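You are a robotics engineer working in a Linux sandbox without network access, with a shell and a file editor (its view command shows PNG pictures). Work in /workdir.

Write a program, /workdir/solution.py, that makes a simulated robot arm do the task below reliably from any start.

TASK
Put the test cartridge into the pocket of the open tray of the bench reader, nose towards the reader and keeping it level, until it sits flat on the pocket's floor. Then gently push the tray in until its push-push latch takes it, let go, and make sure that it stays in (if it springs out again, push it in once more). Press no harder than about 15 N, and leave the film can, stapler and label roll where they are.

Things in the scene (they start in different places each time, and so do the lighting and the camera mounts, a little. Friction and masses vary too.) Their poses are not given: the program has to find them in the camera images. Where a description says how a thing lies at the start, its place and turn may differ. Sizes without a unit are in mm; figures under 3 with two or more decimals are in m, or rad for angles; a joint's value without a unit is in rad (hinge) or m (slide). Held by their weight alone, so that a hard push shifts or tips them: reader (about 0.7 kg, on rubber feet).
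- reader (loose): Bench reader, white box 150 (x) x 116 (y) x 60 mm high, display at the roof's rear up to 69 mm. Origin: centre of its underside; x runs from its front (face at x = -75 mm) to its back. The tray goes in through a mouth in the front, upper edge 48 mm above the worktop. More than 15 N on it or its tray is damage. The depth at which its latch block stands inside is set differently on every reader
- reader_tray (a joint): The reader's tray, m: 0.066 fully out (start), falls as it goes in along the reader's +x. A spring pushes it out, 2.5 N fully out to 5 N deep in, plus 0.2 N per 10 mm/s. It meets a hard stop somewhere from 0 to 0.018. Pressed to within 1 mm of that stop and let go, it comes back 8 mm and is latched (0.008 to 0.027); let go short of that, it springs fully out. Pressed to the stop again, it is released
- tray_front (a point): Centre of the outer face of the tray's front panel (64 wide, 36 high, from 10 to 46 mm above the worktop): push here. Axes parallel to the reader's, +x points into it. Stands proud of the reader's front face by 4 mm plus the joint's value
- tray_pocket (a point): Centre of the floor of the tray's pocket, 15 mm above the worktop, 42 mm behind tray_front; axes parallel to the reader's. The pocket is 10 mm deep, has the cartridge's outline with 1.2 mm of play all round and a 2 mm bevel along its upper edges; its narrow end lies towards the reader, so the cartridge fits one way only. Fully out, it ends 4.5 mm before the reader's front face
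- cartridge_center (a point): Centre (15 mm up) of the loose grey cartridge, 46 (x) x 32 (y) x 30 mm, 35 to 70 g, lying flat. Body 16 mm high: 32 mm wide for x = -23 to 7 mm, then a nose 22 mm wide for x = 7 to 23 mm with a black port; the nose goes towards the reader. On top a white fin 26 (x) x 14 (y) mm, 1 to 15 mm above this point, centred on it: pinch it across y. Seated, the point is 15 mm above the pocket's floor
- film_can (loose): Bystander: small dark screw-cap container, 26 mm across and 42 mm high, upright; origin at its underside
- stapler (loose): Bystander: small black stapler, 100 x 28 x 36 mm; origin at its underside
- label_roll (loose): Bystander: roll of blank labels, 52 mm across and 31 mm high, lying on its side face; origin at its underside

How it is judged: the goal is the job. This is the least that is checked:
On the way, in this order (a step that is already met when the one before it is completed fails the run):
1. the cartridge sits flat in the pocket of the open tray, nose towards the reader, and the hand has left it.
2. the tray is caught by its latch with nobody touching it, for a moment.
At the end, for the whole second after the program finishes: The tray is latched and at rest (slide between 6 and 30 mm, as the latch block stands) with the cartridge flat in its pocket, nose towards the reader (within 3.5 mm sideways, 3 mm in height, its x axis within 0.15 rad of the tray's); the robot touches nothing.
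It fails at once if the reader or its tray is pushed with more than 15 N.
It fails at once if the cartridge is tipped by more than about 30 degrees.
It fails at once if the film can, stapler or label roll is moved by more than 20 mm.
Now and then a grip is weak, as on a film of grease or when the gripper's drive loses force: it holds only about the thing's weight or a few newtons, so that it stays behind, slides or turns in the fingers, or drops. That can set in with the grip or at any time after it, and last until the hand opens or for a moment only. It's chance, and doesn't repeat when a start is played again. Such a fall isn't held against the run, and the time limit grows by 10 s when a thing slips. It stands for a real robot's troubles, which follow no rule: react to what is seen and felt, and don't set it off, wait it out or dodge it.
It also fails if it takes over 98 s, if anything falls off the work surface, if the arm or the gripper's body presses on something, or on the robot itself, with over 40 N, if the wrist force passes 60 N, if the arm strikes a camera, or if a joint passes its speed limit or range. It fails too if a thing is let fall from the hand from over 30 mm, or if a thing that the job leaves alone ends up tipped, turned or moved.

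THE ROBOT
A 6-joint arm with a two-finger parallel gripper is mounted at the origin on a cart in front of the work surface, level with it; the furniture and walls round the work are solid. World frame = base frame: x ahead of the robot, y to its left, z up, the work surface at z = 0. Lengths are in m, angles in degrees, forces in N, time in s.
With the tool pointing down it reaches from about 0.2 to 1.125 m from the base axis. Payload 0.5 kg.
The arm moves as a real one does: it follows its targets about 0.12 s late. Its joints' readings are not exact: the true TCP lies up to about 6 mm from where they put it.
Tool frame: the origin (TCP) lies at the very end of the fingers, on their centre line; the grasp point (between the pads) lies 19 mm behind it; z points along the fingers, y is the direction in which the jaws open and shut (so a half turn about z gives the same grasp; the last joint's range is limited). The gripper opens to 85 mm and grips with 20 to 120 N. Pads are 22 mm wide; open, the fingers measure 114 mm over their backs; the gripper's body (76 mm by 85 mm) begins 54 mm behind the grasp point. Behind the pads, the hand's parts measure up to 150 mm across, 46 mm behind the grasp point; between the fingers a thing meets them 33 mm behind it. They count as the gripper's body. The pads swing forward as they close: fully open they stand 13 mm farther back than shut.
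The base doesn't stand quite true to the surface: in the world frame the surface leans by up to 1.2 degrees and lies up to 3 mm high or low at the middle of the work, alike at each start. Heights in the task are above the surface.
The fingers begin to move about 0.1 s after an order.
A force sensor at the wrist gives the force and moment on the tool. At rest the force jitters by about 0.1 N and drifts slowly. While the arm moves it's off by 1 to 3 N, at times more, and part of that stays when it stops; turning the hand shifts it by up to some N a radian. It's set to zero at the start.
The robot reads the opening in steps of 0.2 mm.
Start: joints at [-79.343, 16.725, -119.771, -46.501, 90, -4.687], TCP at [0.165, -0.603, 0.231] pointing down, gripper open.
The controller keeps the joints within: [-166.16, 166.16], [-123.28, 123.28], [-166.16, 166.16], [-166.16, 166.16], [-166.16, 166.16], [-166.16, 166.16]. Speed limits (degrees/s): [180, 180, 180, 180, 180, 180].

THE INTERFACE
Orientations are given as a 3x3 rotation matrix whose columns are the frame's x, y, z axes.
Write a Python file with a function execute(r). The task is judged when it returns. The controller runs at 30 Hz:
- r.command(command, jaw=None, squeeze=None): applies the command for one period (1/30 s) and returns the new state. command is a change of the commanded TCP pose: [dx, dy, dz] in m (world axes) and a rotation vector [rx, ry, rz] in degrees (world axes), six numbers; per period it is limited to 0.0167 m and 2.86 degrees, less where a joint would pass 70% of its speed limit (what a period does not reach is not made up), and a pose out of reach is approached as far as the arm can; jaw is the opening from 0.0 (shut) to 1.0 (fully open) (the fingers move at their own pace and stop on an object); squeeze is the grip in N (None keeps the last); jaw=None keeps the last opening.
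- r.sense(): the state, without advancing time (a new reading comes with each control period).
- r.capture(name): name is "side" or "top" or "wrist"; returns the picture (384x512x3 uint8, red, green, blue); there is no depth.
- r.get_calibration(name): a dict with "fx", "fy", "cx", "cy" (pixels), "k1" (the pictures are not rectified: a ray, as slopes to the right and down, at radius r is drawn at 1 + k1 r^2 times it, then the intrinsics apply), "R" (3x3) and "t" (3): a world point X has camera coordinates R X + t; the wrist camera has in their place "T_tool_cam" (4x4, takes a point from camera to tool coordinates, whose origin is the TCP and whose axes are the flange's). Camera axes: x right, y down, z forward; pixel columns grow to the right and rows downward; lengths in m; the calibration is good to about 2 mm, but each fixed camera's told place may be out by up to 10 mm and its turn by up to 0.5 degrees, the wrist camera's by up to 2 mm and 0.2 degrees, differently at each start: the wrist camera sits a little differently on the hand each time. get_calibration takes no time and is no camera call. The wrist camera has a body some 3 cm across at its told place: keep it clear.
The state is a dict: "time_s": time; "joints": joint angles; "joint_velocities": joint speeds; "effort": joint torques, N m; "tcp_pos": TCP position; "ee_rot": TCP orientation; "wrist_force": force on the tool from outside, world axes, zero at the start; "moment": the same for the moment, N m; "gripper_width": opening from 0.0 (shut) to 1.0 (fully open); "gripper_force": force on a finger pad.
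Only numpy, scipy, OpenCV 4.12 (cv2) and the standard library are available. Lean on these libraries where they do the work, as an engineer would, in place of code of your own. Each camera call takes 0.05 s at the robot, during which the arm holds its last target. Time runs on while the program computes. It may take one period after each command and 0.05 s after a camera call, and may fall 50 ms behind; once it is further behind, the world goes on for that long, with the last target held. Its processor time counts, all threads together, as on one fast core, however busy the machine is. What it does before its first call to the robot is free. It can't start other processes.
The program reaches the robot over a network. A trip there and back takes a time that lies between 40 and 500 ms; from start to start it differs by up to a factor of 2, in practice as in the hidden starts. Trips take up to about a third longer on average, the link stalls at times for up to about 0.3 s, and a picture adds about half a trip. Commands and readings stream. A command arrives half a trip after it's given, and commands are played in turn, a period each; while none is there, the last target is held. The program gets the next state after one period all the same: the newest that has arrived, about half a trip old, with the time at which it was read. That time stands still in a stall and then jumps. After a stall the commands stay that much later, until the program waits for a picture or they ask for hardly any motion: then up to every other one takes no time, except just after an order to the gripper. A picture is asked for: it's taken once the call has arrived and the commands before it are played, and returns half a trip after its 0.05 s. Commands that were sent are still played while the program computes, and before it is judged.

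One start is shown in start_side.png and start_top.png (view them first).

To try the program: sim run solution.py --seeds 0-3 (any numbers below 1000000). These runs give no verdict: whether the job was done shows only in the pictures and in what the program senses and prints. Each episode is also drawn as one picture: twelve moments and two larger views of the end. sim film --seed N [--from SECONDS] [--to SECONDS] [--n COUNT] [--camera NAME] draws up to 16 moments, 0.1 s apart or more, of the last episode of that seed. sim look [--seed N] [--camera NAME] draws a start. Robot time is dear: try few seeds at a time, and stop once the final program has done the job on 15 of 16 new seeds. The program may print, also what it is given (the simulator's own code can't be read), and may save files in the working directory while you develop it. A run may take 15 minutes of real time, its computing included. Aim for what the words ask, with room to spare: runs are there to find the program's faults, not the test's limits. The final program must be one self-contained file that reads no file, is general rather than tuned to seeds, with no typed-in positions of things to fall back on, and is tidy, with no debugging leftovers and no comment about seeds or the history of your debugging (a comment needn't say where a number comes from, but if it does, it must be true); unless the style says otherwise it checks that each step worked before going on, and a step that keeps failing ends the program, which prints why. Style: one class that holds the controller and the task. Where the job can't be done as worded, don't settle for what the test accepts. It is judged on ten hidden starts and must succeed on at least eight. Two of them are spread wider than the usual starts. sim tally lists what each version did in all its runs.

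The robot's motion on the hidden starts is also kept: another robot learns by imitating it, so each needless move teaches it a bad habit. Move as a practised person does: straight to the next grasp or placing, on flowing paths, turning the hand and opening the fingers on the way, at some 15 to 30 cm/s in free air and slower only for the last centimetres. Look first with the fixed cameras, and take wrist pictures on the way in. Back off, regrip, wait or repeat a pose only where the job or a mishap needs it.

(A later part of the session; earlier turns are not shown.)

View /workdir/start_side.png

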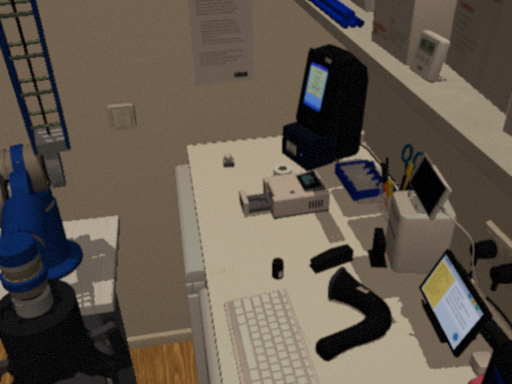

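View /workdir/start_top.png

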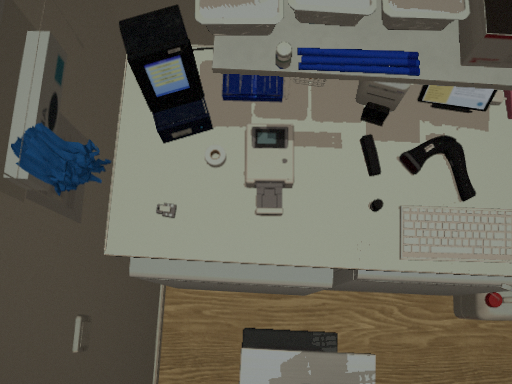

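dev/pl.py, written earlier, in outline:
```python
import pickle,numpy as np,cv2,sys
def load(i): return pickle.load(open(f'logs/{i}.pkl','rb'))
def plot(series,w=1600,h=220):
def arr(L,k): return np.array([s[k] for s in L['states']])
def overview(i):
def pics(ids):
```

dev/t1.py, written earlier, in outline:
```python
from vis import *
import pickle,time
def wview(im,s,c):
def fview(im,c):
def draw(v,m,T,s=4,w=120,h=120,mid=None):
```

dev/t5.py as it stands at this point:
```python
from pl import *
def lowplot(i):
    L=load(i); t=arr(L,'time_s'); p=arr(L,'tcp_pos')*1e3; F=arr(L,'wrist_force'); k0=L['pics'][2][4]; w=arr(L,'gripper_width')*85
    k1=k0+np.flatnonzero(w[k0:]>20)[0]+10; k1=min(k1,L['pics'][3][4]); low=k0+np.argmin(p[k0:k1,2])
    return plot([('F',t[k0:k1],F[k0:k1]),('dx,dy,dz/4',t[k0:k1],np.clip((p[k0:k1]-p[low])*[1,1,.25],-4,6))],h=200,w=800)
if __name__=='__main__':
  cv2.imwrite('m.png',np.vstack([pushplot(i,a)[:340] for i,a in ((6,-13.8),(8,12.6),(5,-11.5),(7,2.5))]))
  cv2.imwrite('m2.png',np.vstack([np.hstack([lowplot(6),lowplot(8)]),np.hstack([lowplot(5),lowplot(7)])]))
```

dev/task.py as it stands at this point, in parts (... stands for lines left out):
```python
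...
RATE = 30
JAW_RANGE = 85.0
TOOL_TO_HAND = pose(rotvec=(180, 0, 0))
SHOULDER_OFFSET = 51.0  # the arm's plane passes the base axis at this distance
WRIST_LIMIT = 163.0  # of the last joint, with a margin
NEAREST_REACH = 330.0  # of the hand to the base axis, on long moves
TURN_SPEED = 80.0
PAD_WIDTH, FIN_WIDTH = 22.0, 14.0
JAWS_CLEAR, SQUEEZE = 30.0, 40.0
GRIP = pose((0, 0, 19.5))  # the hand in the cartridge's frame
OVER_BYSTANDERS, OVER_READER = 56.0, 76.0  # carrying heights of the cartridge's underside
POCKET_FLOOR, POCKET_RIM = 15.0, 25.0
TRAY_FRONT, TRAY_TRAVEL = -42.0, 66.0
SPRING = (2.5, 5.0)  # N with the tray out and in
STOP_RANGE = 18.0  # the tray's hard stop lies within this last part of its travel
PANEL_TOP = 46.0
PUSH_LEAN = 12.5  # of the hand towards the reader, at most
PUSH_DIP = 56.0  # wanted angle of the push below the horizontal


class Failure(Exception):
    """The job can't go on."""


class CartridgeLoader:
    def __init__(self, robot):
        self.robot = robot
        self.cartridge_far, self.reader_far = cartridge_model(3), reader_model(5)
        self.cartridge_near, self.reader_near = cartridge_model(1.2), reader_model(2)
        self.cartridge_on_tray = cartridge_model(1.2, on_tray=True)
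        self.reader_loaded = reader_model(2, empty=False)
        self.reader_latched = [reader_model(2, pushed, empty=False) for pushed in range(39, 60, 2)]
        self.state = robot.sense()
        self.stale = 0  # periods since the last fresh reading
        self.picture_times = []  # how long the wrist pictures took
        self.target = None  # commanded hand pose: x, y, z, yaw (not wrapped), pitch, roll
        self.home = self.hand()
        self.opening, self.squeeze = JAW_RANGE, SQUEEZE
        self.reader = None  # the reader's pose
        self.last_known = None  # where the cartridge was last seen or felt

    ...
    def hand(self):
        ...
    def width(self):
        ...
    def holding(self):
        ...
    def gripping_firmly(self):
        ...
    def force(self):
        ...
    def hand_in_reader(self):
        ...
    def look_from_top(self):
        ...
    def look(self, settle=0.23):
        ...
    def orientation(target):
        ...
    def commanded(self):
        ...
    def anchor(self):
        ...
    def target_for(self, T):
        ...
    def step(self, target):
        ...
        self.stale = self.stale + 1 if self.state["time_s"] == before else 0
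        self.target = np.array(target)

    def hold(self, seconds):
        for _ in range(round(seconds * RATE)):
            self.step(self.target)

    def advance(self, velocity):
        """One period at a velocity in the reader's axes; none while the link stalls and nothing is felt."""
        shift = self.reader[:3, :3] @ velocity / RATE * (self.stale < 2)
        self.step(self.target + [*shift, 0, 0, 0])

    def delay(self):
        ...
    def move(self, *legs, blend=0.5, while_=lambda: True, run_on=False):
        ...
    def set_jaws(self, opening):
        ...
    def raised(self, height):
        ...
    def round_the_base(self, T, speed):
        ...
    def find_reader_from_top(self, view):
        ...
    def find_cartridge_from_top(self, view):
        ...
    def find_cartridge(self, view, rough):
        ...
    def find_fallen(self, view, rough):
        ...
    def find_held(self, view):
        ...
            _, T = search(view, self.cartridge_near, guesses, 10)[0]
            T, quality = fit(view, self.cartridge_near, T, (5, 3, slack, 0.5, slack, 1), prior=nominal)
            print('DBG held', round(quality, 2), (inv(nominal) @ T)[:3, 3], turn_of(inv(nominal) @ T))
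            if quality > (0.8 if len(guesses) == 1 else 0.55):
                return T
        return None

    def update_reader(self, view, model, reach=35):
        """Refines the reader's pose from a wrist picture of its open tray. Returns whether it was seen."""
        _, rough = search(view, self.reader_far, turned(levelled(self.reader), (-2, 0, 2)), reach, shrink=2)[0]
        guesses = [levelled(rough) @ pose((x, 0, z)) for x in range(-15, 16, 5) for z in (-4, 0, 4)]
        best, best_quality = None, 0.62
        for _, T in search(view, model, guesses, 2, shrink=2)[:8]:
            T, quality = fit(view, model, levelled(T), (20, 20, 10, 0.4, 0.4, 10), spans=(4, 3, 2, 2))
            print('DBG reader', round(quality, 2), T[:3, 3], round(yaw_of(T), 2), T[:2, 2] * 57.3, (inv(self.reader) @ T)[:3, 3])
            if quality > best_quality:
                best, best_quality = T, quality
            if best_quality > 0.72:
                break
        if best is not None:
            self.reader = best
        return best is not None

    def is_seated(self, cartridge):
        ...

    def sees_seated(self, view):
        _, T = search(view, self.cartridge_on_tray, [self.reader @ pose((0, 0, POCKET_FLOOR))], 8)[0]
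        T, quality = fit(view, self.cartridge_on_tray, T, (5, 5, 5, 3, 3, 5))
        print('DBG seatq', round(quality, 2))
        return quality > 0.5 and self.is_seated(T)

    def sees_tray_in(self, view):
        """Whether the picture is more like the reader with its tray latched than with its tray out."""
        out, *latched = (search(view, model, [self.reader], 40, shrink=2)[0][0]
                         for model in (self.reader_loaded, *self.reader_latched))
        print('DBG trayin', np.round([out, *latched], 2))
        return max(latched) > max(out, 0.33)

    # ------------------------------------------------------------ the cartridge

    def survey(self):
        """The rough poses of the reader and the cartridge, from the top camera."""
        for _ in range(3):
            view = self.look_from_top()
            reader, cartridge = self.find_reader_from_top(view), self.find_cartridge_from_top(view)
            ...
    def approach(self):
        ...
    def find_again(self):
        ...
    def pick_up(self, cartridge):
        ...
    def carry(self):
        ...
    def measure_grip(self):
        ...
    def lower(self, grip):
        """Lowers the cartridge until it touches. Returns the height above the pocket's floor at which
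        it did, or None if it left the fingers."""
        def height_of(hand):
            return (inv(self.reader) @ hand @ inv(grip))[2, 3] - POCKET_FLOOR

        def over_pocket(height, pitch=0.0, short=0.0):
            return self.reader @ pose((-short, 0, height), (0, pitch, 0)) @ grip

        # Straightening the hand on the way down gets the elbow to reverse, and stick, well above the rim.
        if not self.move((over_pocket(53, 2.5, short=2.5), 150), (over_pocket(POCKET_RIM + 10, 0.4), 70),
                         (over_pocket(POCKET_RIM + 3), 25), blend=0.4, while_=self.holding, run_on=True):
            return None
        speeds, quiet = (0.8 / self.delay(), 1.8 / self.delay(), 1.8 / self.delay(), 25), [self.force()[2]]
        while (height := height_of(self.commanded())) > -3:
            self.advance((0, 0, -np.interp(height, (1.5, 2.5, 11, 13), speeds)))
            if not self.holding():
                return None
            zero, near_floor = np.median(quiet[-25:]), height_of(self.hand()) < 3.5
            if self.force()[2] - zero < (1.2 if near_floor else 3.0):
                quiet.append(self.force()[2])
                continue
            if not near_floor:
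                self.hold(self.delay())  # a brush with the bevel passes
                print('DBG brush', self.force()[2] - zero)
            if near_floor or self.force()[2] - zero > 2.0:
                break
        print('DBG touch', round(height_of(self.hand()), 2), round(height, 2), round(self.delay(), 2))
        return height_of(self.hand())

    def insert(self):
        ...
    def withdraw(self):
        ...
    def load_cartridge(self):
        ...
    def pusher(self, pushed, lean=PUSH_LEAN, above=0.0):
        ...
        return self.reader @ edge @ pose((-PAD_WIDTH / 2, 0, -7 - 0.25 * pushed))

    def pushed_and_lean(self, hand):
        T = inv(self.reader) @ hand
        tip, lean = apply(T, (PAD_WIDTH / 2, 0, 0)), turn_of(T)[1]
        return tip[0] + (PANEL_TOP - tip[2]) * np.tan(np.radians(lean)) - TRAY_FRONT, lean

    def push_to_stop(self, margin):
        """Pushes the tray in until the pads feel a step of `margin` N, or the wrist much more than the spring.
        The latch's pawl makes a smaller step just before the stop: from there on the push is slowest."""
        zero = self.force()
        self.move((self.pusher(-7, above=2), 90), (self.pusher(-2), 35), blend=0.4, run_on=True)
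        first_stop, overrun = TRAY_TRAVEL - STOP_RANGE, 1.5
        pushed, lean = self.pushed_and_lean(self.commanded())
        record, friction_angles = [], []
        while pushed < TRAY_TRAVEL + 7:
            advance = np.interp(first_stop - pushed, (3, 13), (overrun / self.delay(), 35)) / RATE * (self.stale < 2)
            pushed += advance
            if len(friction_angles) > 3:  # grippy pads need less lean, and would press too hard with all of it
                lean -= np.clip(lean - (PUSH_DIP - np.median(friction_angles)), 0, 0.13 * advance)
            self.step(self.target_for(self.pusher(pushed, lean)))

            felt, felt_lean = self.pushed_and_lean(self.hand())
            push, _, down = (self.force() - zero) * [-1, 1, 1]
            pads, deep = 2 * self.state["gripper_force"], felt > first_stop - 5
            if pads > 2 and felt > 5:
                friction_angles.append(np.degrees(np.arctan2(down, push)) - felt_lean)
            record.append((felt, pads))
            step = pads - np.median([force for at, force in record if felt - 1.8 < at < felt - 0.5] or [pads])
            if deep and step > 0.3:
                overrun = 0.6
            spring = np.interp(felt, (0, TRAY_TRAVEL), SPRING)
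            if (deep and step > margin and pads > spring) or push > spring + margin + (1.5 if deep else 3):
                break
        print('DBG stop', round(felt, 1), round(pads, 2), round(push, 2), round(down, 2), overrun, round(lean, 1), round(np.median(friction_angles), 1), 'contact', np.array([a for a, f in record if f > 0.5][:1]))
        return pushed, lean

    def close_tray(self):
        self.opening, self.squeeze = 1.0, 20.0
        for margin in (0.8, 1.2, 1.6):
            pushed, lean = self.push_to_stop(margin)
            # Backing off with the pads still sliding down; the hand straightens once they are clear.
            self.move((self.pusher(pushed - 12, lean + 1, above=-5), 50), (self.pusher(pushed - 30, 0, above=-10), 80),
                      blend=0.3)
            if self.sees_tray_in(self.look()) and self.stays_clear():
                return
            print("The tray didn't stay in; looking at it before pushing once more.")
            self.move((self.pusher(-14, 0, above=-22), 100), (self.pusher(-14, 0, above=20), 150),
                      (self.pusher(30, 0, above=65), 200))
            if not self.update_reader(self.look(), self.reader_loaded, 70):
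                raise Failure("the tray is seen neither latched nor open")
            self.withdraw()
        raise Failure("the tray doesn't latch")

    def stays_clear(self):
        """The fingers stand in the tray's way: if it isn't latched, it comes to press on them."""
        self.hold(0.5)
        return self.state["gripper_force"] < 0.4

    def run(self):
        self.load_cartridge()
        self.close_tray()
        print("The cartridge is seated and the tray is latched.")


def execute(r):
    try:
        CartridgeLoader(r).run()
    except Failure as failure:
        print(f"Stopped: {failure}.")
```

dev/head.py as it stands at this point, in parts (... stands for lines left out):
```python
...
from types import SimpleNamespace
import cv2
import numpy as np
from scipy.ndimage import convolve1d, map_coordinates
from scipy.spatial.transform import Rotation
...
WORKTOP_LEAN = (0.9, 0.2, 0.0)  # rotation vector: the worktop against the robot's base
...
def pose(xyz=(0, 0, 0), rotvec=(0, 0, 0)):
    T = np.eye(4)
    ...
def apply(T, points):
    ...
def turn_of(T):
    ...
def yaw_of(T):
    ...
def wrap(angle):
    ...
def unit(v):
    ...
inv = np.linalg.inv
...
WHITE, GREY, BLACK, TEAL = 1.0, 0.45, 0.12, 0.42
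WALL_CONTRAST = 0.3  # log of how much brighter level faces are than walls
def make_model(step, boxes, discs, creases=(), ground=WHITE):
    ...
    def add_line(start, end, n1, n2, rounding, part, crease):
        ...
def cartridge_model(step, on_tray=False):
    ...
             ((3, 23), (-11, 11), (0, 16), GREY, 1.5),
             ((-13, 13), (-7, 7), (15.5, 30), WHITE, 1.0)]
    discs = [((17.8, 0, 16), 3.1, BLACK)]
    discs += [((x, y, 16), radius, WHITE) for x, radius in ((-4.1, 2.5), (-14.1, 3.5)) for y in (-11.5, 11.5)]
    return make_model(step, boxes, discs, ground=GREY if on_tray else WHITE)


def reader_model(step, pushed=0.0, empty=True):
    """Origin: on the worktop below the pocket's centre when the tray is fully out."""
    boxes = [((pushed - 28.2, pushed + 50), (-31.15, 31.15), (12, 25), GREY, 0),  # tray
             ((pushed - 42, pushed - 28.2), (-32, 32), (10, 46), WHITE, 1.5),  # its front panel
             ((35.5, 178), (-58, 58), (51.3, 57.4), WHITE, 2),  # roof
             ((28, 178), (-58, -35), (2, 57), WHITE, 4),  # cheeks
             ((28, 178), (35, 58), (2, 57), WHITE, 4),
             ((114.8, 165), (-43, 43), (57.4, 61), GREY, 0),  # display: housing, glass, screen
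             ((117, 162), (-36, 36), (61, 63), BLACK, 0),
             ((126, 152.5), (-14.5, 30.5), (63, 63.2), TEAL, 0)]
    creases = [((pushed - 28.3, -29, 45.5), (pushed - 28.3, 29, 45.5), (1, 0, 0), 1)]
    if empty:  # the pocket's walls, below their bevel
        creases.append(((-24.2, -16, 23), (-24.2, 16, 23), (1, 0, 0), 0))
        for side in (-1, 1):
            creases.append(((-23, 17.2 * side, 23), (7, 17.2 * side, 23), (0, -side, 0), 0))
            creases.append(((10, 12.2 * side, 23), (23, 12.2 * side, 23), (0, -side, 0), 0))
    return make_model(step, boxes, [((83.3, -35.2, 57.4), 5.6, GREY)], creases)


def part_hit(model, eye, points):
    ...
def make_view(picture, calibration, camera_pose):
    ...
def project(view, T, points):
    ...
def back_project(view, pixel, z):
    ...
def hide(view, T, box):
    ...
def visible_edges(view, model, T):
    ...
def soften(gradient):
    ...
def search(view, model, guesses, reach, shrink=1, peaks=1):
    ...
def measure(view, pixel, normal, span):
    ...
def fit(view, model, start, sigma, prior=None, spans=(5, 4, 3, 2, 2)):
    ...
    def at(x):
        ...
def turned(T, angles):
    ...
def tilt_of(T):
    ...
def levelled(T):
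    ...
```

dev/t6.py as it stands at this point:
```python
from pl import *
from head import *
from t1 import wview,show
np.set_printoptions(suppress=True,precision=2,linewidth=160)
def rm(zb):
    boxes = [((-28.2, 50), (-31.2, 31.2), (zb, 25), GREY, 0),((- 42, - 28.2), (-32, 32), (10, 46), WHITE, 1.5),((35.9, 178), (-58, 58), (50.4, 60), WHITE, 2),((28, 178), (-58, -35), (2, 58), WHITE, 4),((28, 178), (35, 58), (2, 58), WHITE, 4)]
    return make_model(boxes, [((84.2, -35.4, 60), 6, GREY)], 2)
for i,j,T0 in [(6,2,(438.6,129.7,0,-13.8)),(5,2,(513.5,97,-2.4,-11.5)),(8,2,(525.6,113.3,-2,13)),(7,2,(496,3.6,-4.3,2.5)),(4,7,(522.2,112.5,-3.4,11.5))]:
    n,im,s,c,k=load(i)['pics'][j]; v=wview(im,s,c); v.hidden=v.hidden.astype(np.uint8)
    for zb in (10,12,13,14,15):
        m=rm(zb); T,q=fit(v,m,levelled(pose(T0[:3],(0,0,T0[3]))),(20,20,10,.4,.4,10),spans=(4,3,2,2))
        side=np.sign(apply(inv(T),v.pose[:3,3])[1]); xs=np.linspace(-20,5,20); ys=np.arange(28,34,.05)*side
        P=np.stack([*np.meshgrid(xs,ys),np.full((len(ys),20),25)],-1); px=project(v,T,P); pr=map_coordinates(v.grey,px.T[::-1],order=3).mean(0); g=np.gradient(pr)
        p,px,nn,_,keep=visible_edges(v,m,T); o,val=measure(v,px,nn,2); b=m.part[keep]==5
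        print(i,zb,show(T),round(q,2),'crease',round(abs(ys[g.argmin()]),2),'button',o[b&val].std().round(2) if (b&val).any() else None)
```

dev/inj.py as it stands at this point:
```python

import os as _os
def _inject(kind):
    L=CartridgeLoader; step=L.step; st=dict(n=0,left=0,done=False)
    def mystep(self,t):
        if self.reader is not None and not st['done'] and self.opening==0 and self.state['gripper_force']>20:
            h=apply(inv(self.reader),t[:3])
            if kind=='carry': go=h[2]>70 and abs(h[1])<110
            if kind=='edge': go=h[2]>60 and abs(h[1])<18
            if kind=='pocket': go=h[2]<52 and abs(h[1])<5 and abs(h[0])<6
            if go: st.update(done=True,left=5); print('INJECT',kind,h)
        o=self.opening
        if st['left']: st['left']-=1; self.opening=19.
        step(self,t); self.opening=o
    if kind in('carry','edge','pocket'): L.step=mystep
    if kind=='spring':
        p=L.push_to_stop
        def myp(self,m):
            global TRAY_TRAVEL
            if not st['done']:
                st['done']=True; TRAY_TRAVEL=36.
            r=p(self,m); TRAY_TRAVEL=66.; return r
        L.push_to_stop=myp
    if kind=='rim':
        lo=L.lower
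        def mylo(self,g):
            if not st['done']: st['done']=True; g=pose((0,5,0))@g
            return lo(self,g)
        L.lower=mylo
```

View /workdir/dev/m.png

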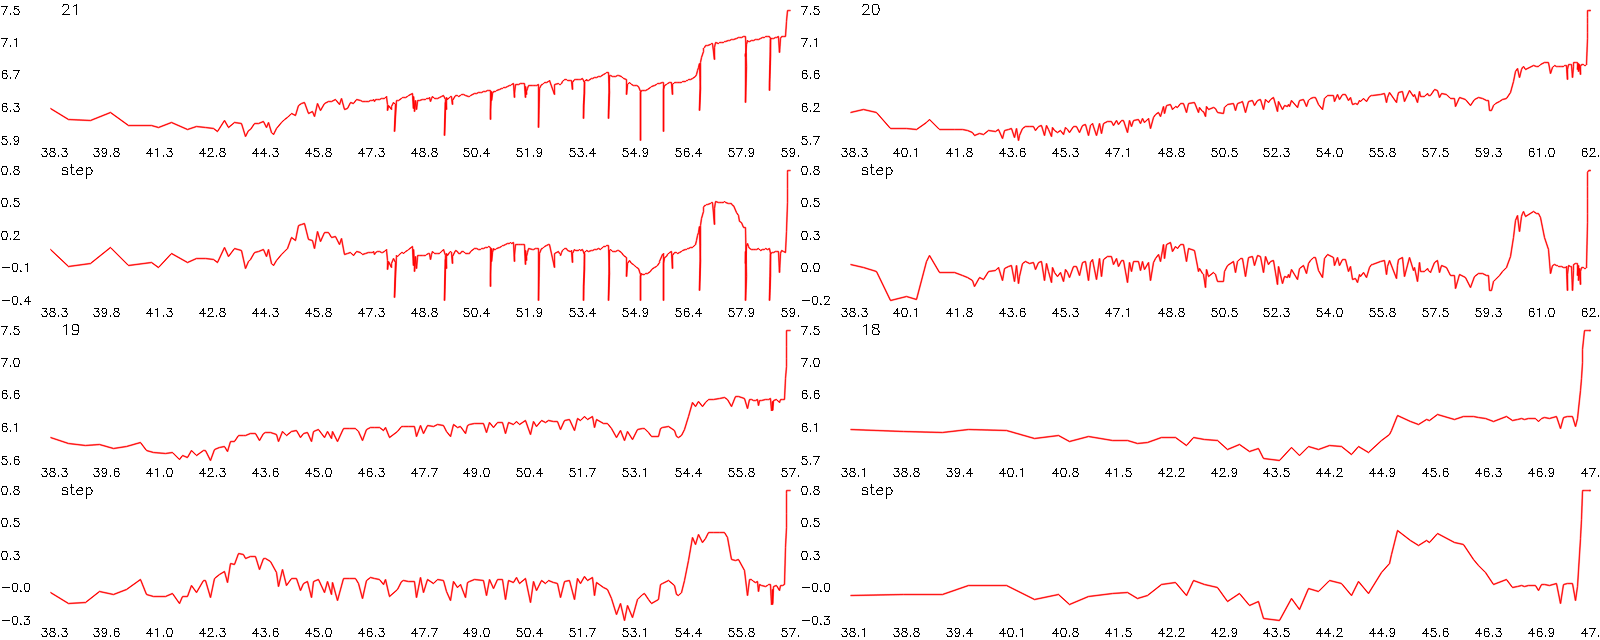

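```bash
cd /workdir/dev; python3 - <<'E'
s=open('task.py').read()
def rep(a,b):
    global s
    assert s.count(a)==1,a
    s=s.replace(a,b)
def between(a,b,new):
    global s
    i=s.index(a); j=s.index(b,i); s=s[:i]+new+s[j:]
rep('''        self.reader_latched = [reader_model(2, pushed, empty=False) for pushed in range(39, 60, 2)]
''','')
between("    def sees_tray_in","    # ------------------------------------------------------------ the cartridge","")
between("    def update_reader","        guesses = [levelled(rough)",'''    def update_reader(self, view, model, shoved=(0,)):
        """Refines the reader's pose from a wrist picture of its open tray, allowing for its having been
        shoved back by about these distances. Returns whether the open tray was seen."""
        places = [T for x in shoved for T in turned(levelled(self.reader) @ pose((x, 0, 0)), (-2, 0, 2))]
        _, rough = search(view, self.reader_far, places, 35, shrink=2)[0]
''')
rep('''PUSH_DIP = 56.0  # wanted angle of the push below the horizontal
''','''SHOVES = (0, 25, 50, 75)  # how far the reader may have slid back in a push that failed
''')
between("    def push_to_stop","    def run(",'''    def push_to_stop(self, margin):
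        """Pushes the tray in until the pads feel a step of `margin` N, or the wrist much more than the spring.
        The latch's pawl makes a smaller step just before the stop: from there on the push is slowest.
        Returns the push's last travel and lean."""
        zero = self.force()
        self.move((self.pusher(-7, above=2), 90), (self.pusher(-2), 35), blend=0.4, run_on=True)
        pushed, lean = self.pushed_and_lean(self.commanded())
        first_stop, overrun = TRAY_TRAVEL - STOP_RANGE, 1.4  # overrun: mm until a touch can stop the hand
        record, friction_angles = [], []
        while pushed < TRAY_TRAVEL + 7:
            speed = np.interp(first_stop - pushed, (3.5, 13), (overrun / self.delay(), 35))
            advance = speed / RATE * self.linked()
            pushed += advance
            if len(friction_angles) > 3:  # where friction is high less lean will do, and presses less
                wanted = np.interp(np.median(friction_angles), (43, 50), (PUSH_LEAN, 2))
                lean -= np.clip(lean - wanted, 0, 0.13 * advance)
            self.step(self.target_for(self.pusher(pushed, lean)))

            felt, felt_lean = self.pushed_and_lean(self.hand())
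            push, _, down = (self.force() - zero) * [-1, 1, 1]
            pads = 2 * self.state["gripper_force"]
            if pads < 0.5 and felt < 3:  # not yet touching: the travel counts from here at the earliest
                first_stop = TRAY_TRAVEL - STOP_RANGE + max(felt, -3)
            elif pads > 2 and felt > 5:
                friction_angles.append(np.degrees(np.arctan2(down, push)) - felt_lean)
            deep = felt > first_stop - 4.5
            level = np.median([force for at, force, _ in record if felt - 1.8 < at < felt - 0.5] or [pads])
            record.append((felt, pads, (pads - level) * deep))
            recent_step = max(step for at, _, step in record if at > felt - 2.7)
            overrun = np.interp(recent_step, (0.22, 0.36), (1.4, 0.35))
            spring = np.interp(felt, (0, TRAY_TRAVEL), SPRING)
            if (recent_step > margin and pads > spring) or push > spring + margin + (1.5 if deep else 3):
                break
        print('DBG stop', round(felt, 1), round(pads, 2), round(push, 2), round(down, 2), round(lean, 1), round(np.median(friction_angles), 1), 'first', round(first_stop, 1))
        return pushed, lean

    def stays_in(self):
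        """The fingers wait in the tray's way: unless it is latched it comes to press on them,
        or, if the reader has slid back, is seen open."""
        view = self.look(settle=0.5)
        return self.state["gripper_force"] < 0.4 and not self.update_reader(view, self.reader_loaded, SHOVES)

    def close_tray(self):
        self.opening, self.squeeze = 1.0, 20.0
        for margin in (0.72, 1.1, 1.5):
            pushed, lean = self.push_to_stop(margin)
            # The pads go on sliding down as they back off; the hand straightens once they are clear.
            self.move((self.pusher(pushed - 12, lean + 1, above=-5), 50),
                      (self.pusher(pushed - 30, 0, above=-10), 80), blend=0.3)
            if self.stays_in():
                return
            print("The tray didn't stay in; pushing it in once more.")
            self.move((self.pusher(-14, 0, above=-22), 100), (self.pusher(-14, 0, above=20), 150),
                      (self.pusher(30, 0, above=65), 200))
            if not self.update_reader(self.look(), self.reader_loaded, SHOVES):
                raise Failure("the tray isn't latched, and isn't seen open either")
            self.withdraw()
        raise Failure("the tray doesn't latch")

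''')
between("    def advance","    def delay",'''    def linked(self):
        """False while the link stalls: nothing is felt then, so moves by feel must wait."""
        return self.stale < 2

''')
rep("            self.advance((0, 0, -np.interp(height, (1.5, 2.5, 11, 13), speeds)))\n","""            sink = np.interp(height, (1.5, 2.5, 11, 13), speeds) / RATE * self.linked()
            self.step(self.target - [*sink * self.reader[:3, 2], 0, 0, 0])
""")
open('task.py','w').write(s)
h=open('head.py').read()
h=h.replace("def reader_model(step, pushed=0.0, empty=True):","def reader_model(step, empty=True):").replace("(pushed - 28.2, pushed + 50)","(-28.2, 50)").replace("(pushed - 42, pushed - 28.2)","(-42, -28.2)").replace("pushed - 28.3","-28.3")
assert 'pushed' not in h
open('head.py','w').write(h)
E
cat head.py task.py > lib.py; cat > t10.py <<'E'
from pl import *
from lib import *
import lib,io,contextlib
from t1 import wview
class R: 
    def sense(s): return dict(tcp_pos=np.zeros(3),ee_rot=np.eye(3))
C=CartridgeLoader(R())
for i,j,T0,lab in [(21,-1,(539.7,53.7,-1.8,7.9),'in'),(20,-1,(490.8,18.3,-1.5,-3.6),'in'),(19,-1,(526.3,112,-.9,12.9),'in'),(18,-1,(453.1,147.1,.6,7.8),'in'),(9,-1,(505.12,55.15,-3.09,9.94),'in'),(10,-1,(478.26,80.16,-2.12,11.3),'in'),(12,-1,(438.14,199.96,.32,-11.95),'in'),(5,-1,(513.9,96.8,-2,-11.5),'in'),(6,-1,(438.7,129.4,0.4,-13.8),'in'),(7,-1,(496.2,3.4,-3.8,2.5),'in'),(13,-1,(523.8,52.3,-3.2,-6.4),'in'),
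   (1,-1,(438.7,129.4,0.4,-13.8),'out'),(2,-1,(438.7,129.4,0.4,-13.8),'out'),(3,-1,(513.9,96.8,-2,-11.5),'out'),(4,-1,(523,113,-1,12),'out'),(15,4,(498.2,149.2,-.2,-7.6),'out'),(15,6,(498.2,149.2,-.2,-7.6),'out'),(16,-2,(539.7,53.7,-1.8,7.9),'out')]:
    p=load(i)['pics'][j]; v=wview(*p[1:4]); v.hidden=v.hidden.astype(np.uint8); C.reader=G=levelled(pose(T0[:3],(0,0,T0[3])))
    f=io.StringIO()
    with contextlib.redirect_stdout(f): r=C.update_reader(v,C.reader_loaded,SHOVES)
    print(i,lab,r,[l.split()[2] for l in f.getvalue().splitlines()],(inv(G)@C.reader)[:3,3].round(1))
E
python3 t10.py
```

```text
21 in False ['0.23', '0.23', '0.37', '0.34', '0.43', '0.24', '0.23', '0.27'] [ 0. -0.  0.]
20 in False ['0.27', '0.27', '0.26', '0.13', '0.12', '0.12', '0.07', '0.15'] [-0.  0. -0.]
19 in False ['0.36', '0.36', '0.29', '0.29', '0.26', '0.11', '0.34', '0.12'] [-0. -0.  0.]
18 in False ['0.09', '0.1', '0.1', '0.16', '0.35', '0.17', '0.11', '0.14'] [-0.  0. -0.]
9 in False ['0.32', '0.34', '0.32', '0.13', '0.37', '0.36', '0.12', '0.28'] [-0.  0.  0.]
10 in False ['0.45', '0.46', '0.45', '0.2', '0.21', '0.5', '0.2', '0.5'] [-0.  0.  0.]
12 in False ['0.29', '0.3', '0.29', '0.32', '0.3', '0.33', '0.14', '0.2'] [-0.  0. -0.]
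5 in False ['0.28', '0.32', '0.5', '0.45', '0.49', '0.3', '0.13', '0.13'] [-0.  0. -0.]
6 in False ['0.55', '0.55', '0.54', '0.27', '0.29', '0.29', '0.1', '0.09'] [-0.  0. -0.]
7 in False ['0.3', '0.15', '0.23', '0.27', '0.42', '0.17', '0.05', '0.13'] [0. 0. 0.]
13 in False ['0.28', '0.42', '0.25', '0.41', '0.34', '0.42', '0.39', '0.2'] [0. 0. 0.]
1 out True ['0.95'] [67.7 -0.3 -0.6]
2 out False ['0.58', '0.56', '0.58', '0.58', '0.32', '0.42', '0.47', '0.55'] [-0.  0. -0.]
3 out True ['0.75'] [48.6 -1.4  0.1]
4 out True ['0.65', '0.59', '0.58', '0.59', '0.54', '0.45', '0.46', '0.59'] [41.9  0.7 -0.5]
15 out False ['0.59', '0.46', '0.58', '0.48', '0.59', '0.58', '0.59', '0.58'] [ 0.  0. -0.]
15 out False ['0.52', '0.51', '0.45', '0.51', '0.45', '0.39', '0.37', '0.26'] [ 0.  0. -0.]
16 out False ['0.41', '0.43', '0.34', '0.5', '0.4', '0.41', '0.39', '0.44'] [ 0. -0.  0.]
Traceback (most recent call last):
  File "<stdin>", line 92, in <module>
AssertionError
```

```bash
cd /workdir/dev; python3 - <<'E'
h=open('head.py').read()
h=h.replace("def reader_model(step, pushed=0.0, empty=True):","def reader_model(step, empty=True):").replace("(pushed - 28.2, pushed + 50)","(-28.2, 50)").replace("(pushed - 42, pushed - 28.2)","(-42, -28.2)").replace("pushed - 28.3","-28.3")
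open('head.py','w').write(h)
E
grep -n pushed head.py; sed -i "s/TRAY_TRAVEL=36\./TRAY_TRAVEL=43./" inj.py
for k in carry edge pocket spring rim; do (cat head.py task.py inj.py; echo "_inject('$k')"; cat wrap.py) > inj_$k.py; done; cd ..
sim run dev/inj_spring.py --seeds 7;  sim run dev/inj_rim.py --seeds 10; sim run dev/inj_edge.py --seeds 11,12
```

```text
4:fitting the edges of simple box models. The cartridge is set down and the tray pushed home by feel.
seed 7: ran (41.13 s, 0.84 s of it while the program computed)
  peaks (forces smoothed over 0.04 s; joint_speed as a share of its limit): {'wrist_N': 11.06, 'joint_speed': 0.42}
  printed:
    DBG cart 0.81 [ 537.27 -128.44   -5.49] -119.5 [ 3.59 -0.67 -5.49]
    DBG held 0.97 [0.8  0.33 1.27] [ 0.03 -0.45  0.08]
    DBG reader 0.87 [498.09 149.25  -0.21] -7.53 [ 0.57 -0.93] [-0.93  0.9   0.78]
    DBG touch 1.24 0.4 0.39
    DBG seatq 0.82
    DBG seated [-0.03  0.6   0.48] [-0.03  0.76 -0.27]
    DBG stop 47.8 5.84 4.63 6.7 9.8 44.6 first 24.6
    The tray didn't stay in; pushing it in once more.
    DBG reader 0.73 [502.43 147.86   0.23] -8.03 [ 0.28 -1.09] [ 4.47 -0.8   0.51]
    DBG stop 54.4 7.42 6.59 8.7 8.2 45.8 first 47.2
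    DBG reader 0.48 [548.21 141.49  -0.34] -7.47 [ 0.2  -0.88] [46.23  0.08 -0.23]
    DBG reader 0.47 [548.23 141.5   -0.3 ] -7.48 [ 0.2  -0.88] [46.24  0.09 -0.19]
    DBG reader 0.23 [542.34 142.11  -0.18] -8.04 [ 0.22 -0.9 ] [40.32 -0.13 -0.11]
    DBG reader 0.22 [542.35 142.13  -0.21] -7.97 [ 0.22 -0.9 ] [40.33 -0.11 -0.14]
    DBG reader 0.44 [548.75 142.07   1.55] -7.42 [ 0.23 -0.89] [46.67  0.77  1.65]
    DBG reader 0.22 [542.96 142.87   1.82] -7.5 [ 0.22 -0.89] [40.82  0.76  1.89]
    DBG reader 0.19 [551.01 140.55   3.89] -7.72 [ 0.2  -0.91] [49.09 -0.38  4.03]
    DBG reader 0.14 [539.17 142.72  -0.36] -7.37 [ 0.21 -0.9 ] [37.1   0.04 -0.31]
    The cartridge is seated and the tray is latched.
    log 22
seed 7 drawn, picture: /workdir/pics/film_34_7.png
1 run
seed 10: ran (33.82 s, 0.83 s of it while the program computed)
  peaks (forces smoothed over 0.04 s; joint_speed as a share of its limit): {'wrist_N': 12.07, 'joint_speed': 0.44}
  printed:
    DBG cart 0.97 [506.7  -48.12  -5.13] 132.8 [-7.75  3.64 -5.13]
    DBG held 0.88 [0.81 0.82 0.65] [-0.08 -0.49  0.11]
    DBG reader 0.83 [530.47  79.12  -2.56] -10.1 [-0.02 -0.92] [-2.76  2.2   0.66]
    DBG brush 11.289942912142115
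    DBG touch 9.42 7.56 0.38
    The cartridge caught on the pocket's rim; measuring again.
    DBG held 0.9 [0.82 0.85 0.68] [-0.09 -0.48  0.1 ]
    DBG reader 0.91 [531.13  78.6   -2.94] -10.12 [ 0.35 -1.41] [ 0.74 -0.39 -0.37]
    DBG touch 0.42 1.07 0.39
    DBG seatq 0.79
    DBG seated [-0.55 -0.21  0.39] [-0.7   1.14 -0.21]
    DBG stop 61.2 7.4 6.33 9.16 8.3 45.8 first 47.4
    DBG reader 0.39 [581.79  69.14  -3.39] -9.51 [ 0.39 -0.93] [51.54 -0.42  0.09]
    DBG reader 0.39 [581.78  69.14  -3.4 ] -9.52 [ 0.41 -0.94] [51.53 -0.42  0.08]
    DBG reader 0.39 [581.82  69.14  -3.35] -9.51 [ 0.34 -0.93] [51.56 -0.41  0.13]
    DBG reader 0.15 [575.03  70.35  -3.28] -9.28 [ 0.19 -0.91] [44.67 -0.42  0.13]
    DBG reader 0.15 [576.92  70.63  -0.18] -10.59 [ 0.2 -0.9] [46.44  0.27  3.23]
    DBG reader 0.15 [575.87  69.93  -3.28] -10.07 [ 0.21 -0.9 ] [45.57 -0.68  0.14]
    DBG reader 0.16 [574.94  70.33  -3.41] -9.33 [ 0.2  -0.91] [44.58 -0.46 -0.01]
    DBG reader 0.07 [560.11  72.06   0.06] -12.93 [ 0.17 -0.88] [29.65 -1.28  3.33]
    The cartridge is seated and the tray is latched.
    log 23
seed 10 drawn, picture: /workdir/pics/film_35_10.png
1 run
seed 11: ran (26.45 s, 1.08 s of it while the program computed)
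  peaks (forces smoothed over 0.04 s; joint_speed as a share of its limit): {'wrist_N': 12.7, 'joint_speed': 0.46}
  printed:
    DBG cart 0.96 [525.02 416.33   4.1 ] -156.8 [-13.09   6.63   4.1 ]
    DBG held 1.0 [ 0.95 -0.93  1.06] [-0.13 -0.59 -0.03]
    DBG reader 0.93 [424.09 219.49   0.73] -13.59 [ 0.14 -1.18] [-3.07 -1.   -0.63]
    INJECT edge [-5.49 15.34 72.04]
    The cartridge is neither in the hand nor seen in the pocket; looking for it.
    DBG reader 0.93 [423.87 219.71   0.31] -13.61 [ 0.14 -0.98] [-0.26  0.16 -0.43]
    DBG fallen 0 0.32 [  7.94 -34.95 -10.71] 168.2 11.6
    DBG fallen 0 0.29 [  9.34 -30.58  11.12] 169.0 9.4
    DBG fallen 0 0.32 [  7.95 -34.85 -10.21] 168.2 11.5
    DBG fallen 20 0.9 [-0.64 -0.78 13.42] -11.6 1.7
    DBG fallen 20 0.52 [ 5.52 -1.12 24.66] -10.2 18.0
    DBG fallen 20 0.51 [-1.19  5.89 20.19] -11.2 24.6
    DBG seated [-0.64 -0.78 -1.58] [-0.09  0.04  2.04]
    DBG stop 57.9 7.85 6.45 9.17 12.5 41.2 first 48.9
    DBG reader 0.45 [469.44 209.27   0.26] -13.31 [ 0.42 -0.94] [46.75  0.58  0.24]
    DBG reader 0.45 [469.72 209.26   0.66] -13.25 [-0.28 -0.83] [47.02  0.64  0.64]
    DBG reader 0.29 [463.   210.84   0.47] -13.26 [ 0.19 -0.91] [40.11  0.59  0.41]
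    DBG reader 0.24 [463.54 210.52   0.49] -13.87 [ 0.2  -0.91] [40.71  0.41  0.43]
    DBG reader 0.26 [463.52 210.53   0.46] -13.89 [ 0.2  -0.91] [40.69  0.41  0.4 ]
    DBG reader 0.26 [473.19 209.07   0.3 ] -11.8 [ 0.23 -0.91] [50.44  1.27  0.29]
    DBG reader 0.22 [468.65 210.89   0.25] -9.76 [ 0.3  -0.94] [45.59  1.96  0.2 ]
    DBG reader 0.23 [474.79 208.01   0.34] -13.28 [ 0.29 -0.92] [52.24  0.61  0.36]
    The cartridge is seated and the tray is latched.
    log 25
seed 12: ran (20.28 s, 1.96 s of it while the program computed)
  peaks (forces smoothed over 0.04 s; joint_speed as a share of its limit): {'wrist_N': 7.67, 'joint_speed': 0.5}
  printed:
    DBG cart 0.91 [446.69 -57.04  -3.25] 38.3 [-4.75 -7.9  -3.25]
    DBG held 0.9 [-1.49 -0.16  1.07] [ 0.14 -0.26 -0.07]
    DBG reader 0.89 [424.12 171.76   1.58] -9.15 [ 0.47 -1.03] [-1.48  0.3   1.16]
    INJECT edge [ -4.08 -13.94  71.63]
    The cartridge is neither in the hand nor seen in the pocket; looking for it.
    DBG reader 0.9 [425.07 170.76   1.75] -9.26 [ 0.49 -1.  ] [ 1.09 -0.83  0.2 ]
    DBG fallen 0 0.25 [-13.85 -11.85   2.91] 83.5 19.6
    DBG fallen 0 0.32 [-11.29 -11.83  -2.23] 80.5 7.8
    DBG fallen 0 0.24 [-13.4  -10.04   3.62] 81.3 17.6
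    DBG fallen 20 0.29 [-47.21 -22.21  10.48] -102.7 32.1
    DBG fallen 20 0.3 [-56.55 -21.93   5.52] -106.0 19.8
    DBG fallen 20 0.27 [-55.33 -32.85  21.14] -94.3 13.7
    DBG fallen 60 0.27 [-23.68 -10.89  59.  ] -16.8 3.1
    DBG fallen 60 0.18 [-19.66  -7.63  55.02] -16.9 18.5
    DBG fallen 60 0.26 [-24.14 -10.95  57.17] -16.8 2.3
    Stopped: the top camera doesn't show the reader and an upright cartridge.
    log 24
seed 11 drawn, picture: /workdir/pics/film_37_11.png
seed 12 drawn, picture: /workdir/pics/film_37_12.png
2 run
```

```bash
cd /workdir/dev; python3 -c "
from t5 import *
cv2.imwrite('m2.png',pics([24,25]))"
```

View /workdir/dev/m2.png

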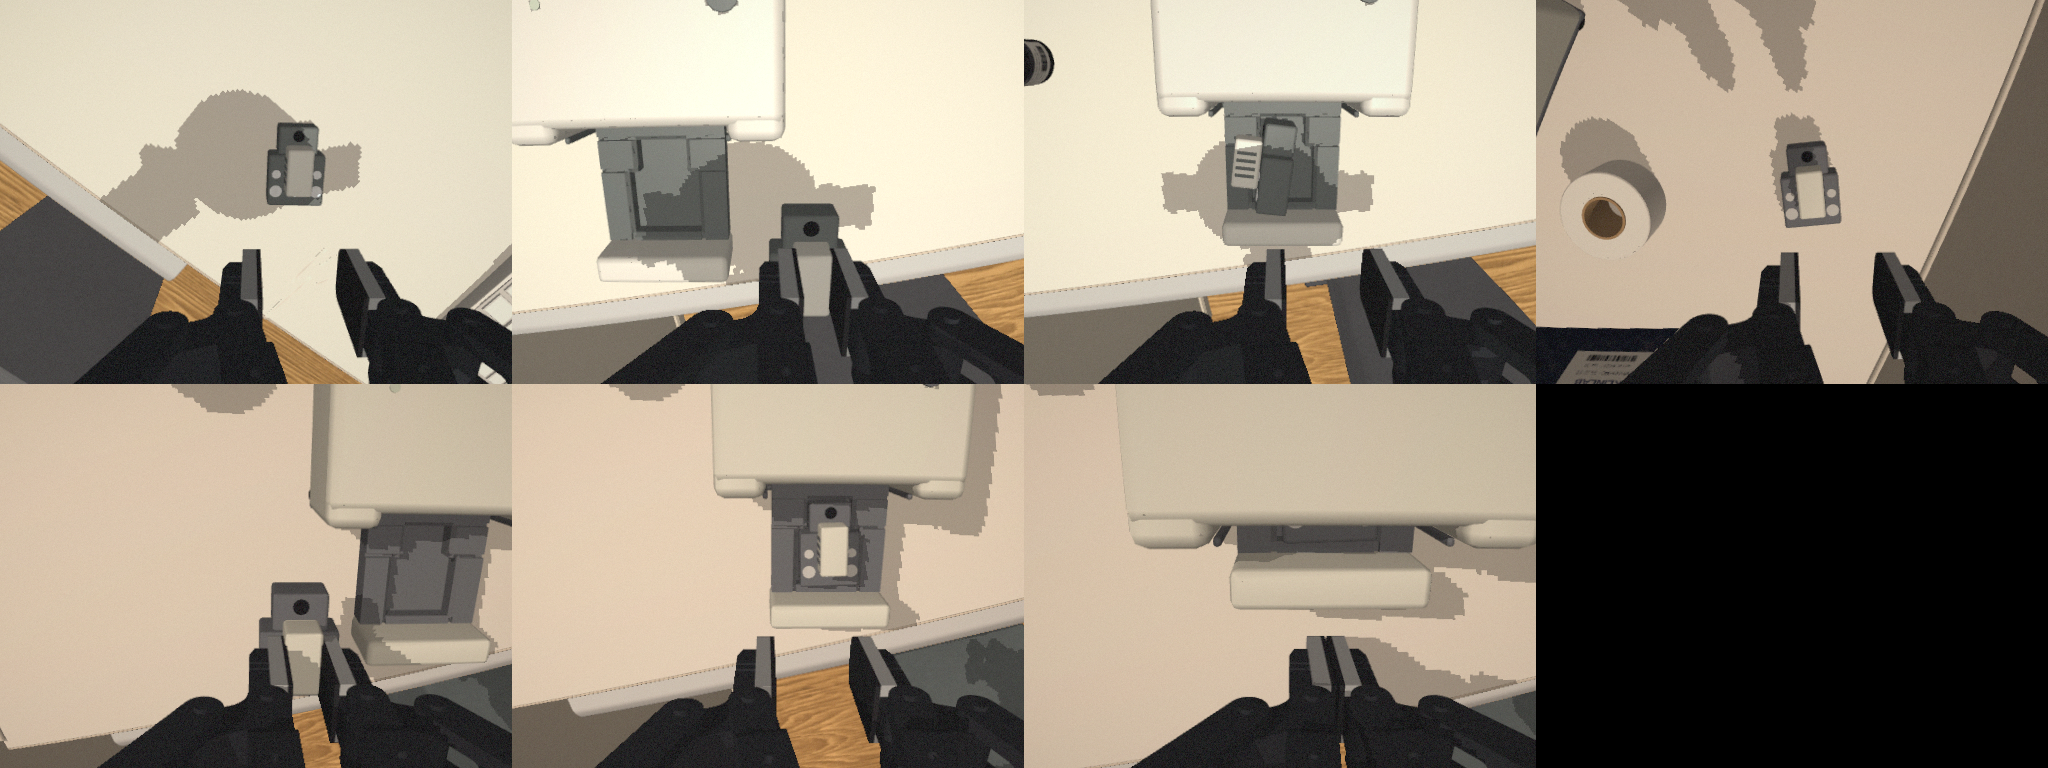

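```bash
cd /workdir/dev; cat > t11.py <<'E'
from pl import *
np.set_printoptions(suppress=True,precision=2,linewidth=200)
for i in (18,19,20,21,22,23,25,24,13,14,16,17):
    L=load(i); p=arr(L,'tcp_pos')*1e3; C=np.cumsum(np.array(L['cmds'])[:,:3],0)*1e3+L['pics'][0][2]['tcp_pos']*1e3+[.15,-.95,1.15]
    print(i,*[f"{(s['tcp_pos']*1e3-C[k-1])}{p[min(k+3,len(p)-1)]-C[k-1]} |" for n,im,s,c,k in L['pics'][1:4] if n=='wrist'])
E
python3 t11.py
```

```text
18 [-0.19 -0.37  0.15][-0.06 -0.15  0.03] | [ 0.13 -0.    0.17][0.07 0.07 0.16] | [-0.07  0.12 -0.35][ 0.01  0.18 -0.08] |
19 [-0.4  -0.22  0.18][-0.2  -0.03  0.02] | [-0.09  0.16  0.  ][-0.05  0.23  0.03] | [-0.21  0.12 -0.37][-0.12  0.03 -0.11] |
20 [-0.35 -0.35  0.21][-0.1  -0.24  0.04] | [0.23 0.22 0.56][0.19 0.12 0.56] | [-0.08  0.91 -0.42][ 0.02  0.38 -0.18] |
21 [-0.26 -0.44  0.31][-0.04 -0.32  0.11] | [0.22 0.19 0.68][0.17 0.27 0.68] | [ 0.    0.29 -0.27][ 0.08  0.12 -0.02] |
22 [-0.65 -0.23  0.61][-0.36 -0.18  0.17] | [-0.08  0.1   0.  ][-0.06  0.19  0.04] | [ 0.19  0.   -0.24][ 0.11  0.06 -0.02] |
23 [-0.7  -0.35  0.59][-0.37 -0.22  0.17] | [-0.4   0.09 -0.08][-0.33  0.16 -0.02] | [0.27 0.42 1.45][0.29 0.41 1.45] |
25 [-0.02 -0.68  0.46][ 0.01 -0.3   0.12] | [0.06 0.11 0.31][0.08 0.12 0.33] | [-0.11  0.21 -0.25][-0.07  0.23  0.05] |
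24 [-0.47 -0.25  0.29][-0.26 -0.18  0.11] | [0.09 0.07 0.1 ][0.05 0.07 0.1 ] | [ 0.15  0.16 -0.13][-0.34 -0.13 -0.08] |
13 [-0.11 -0.56  0.37][-0.05 -0.24  0.11] | [ 0.29 -0.31  0.28][0.05 0.24 0.24] | [0.12 0.07 0.06][0.03 0.11 0.07] |
14 [-0.4  -0.23  0.22][-0.14 -0.11  0.02] | [0.23 0.18 0.6 ][0.21 0.11 0.6 ] | [-0.    0.86 -0.24][ 0.19 -0.02  0.45] |
16 [-0.26 -0.44  0.31][-0.04 -0.32  0.11] | [0.22 0.19 0.68][0.18 0.27 0.68] | [0.   0.47 0.07][0.01 0.47 0.09] |
17 [-0.17 -0.34  0.13][-0.06 -0.15  0.03] | [-0.5   0.18  0.09][-0.2   0.35 -0.02] | [-0.14 -0.48 -0.15][-0.09  0.19  0.06] |
```

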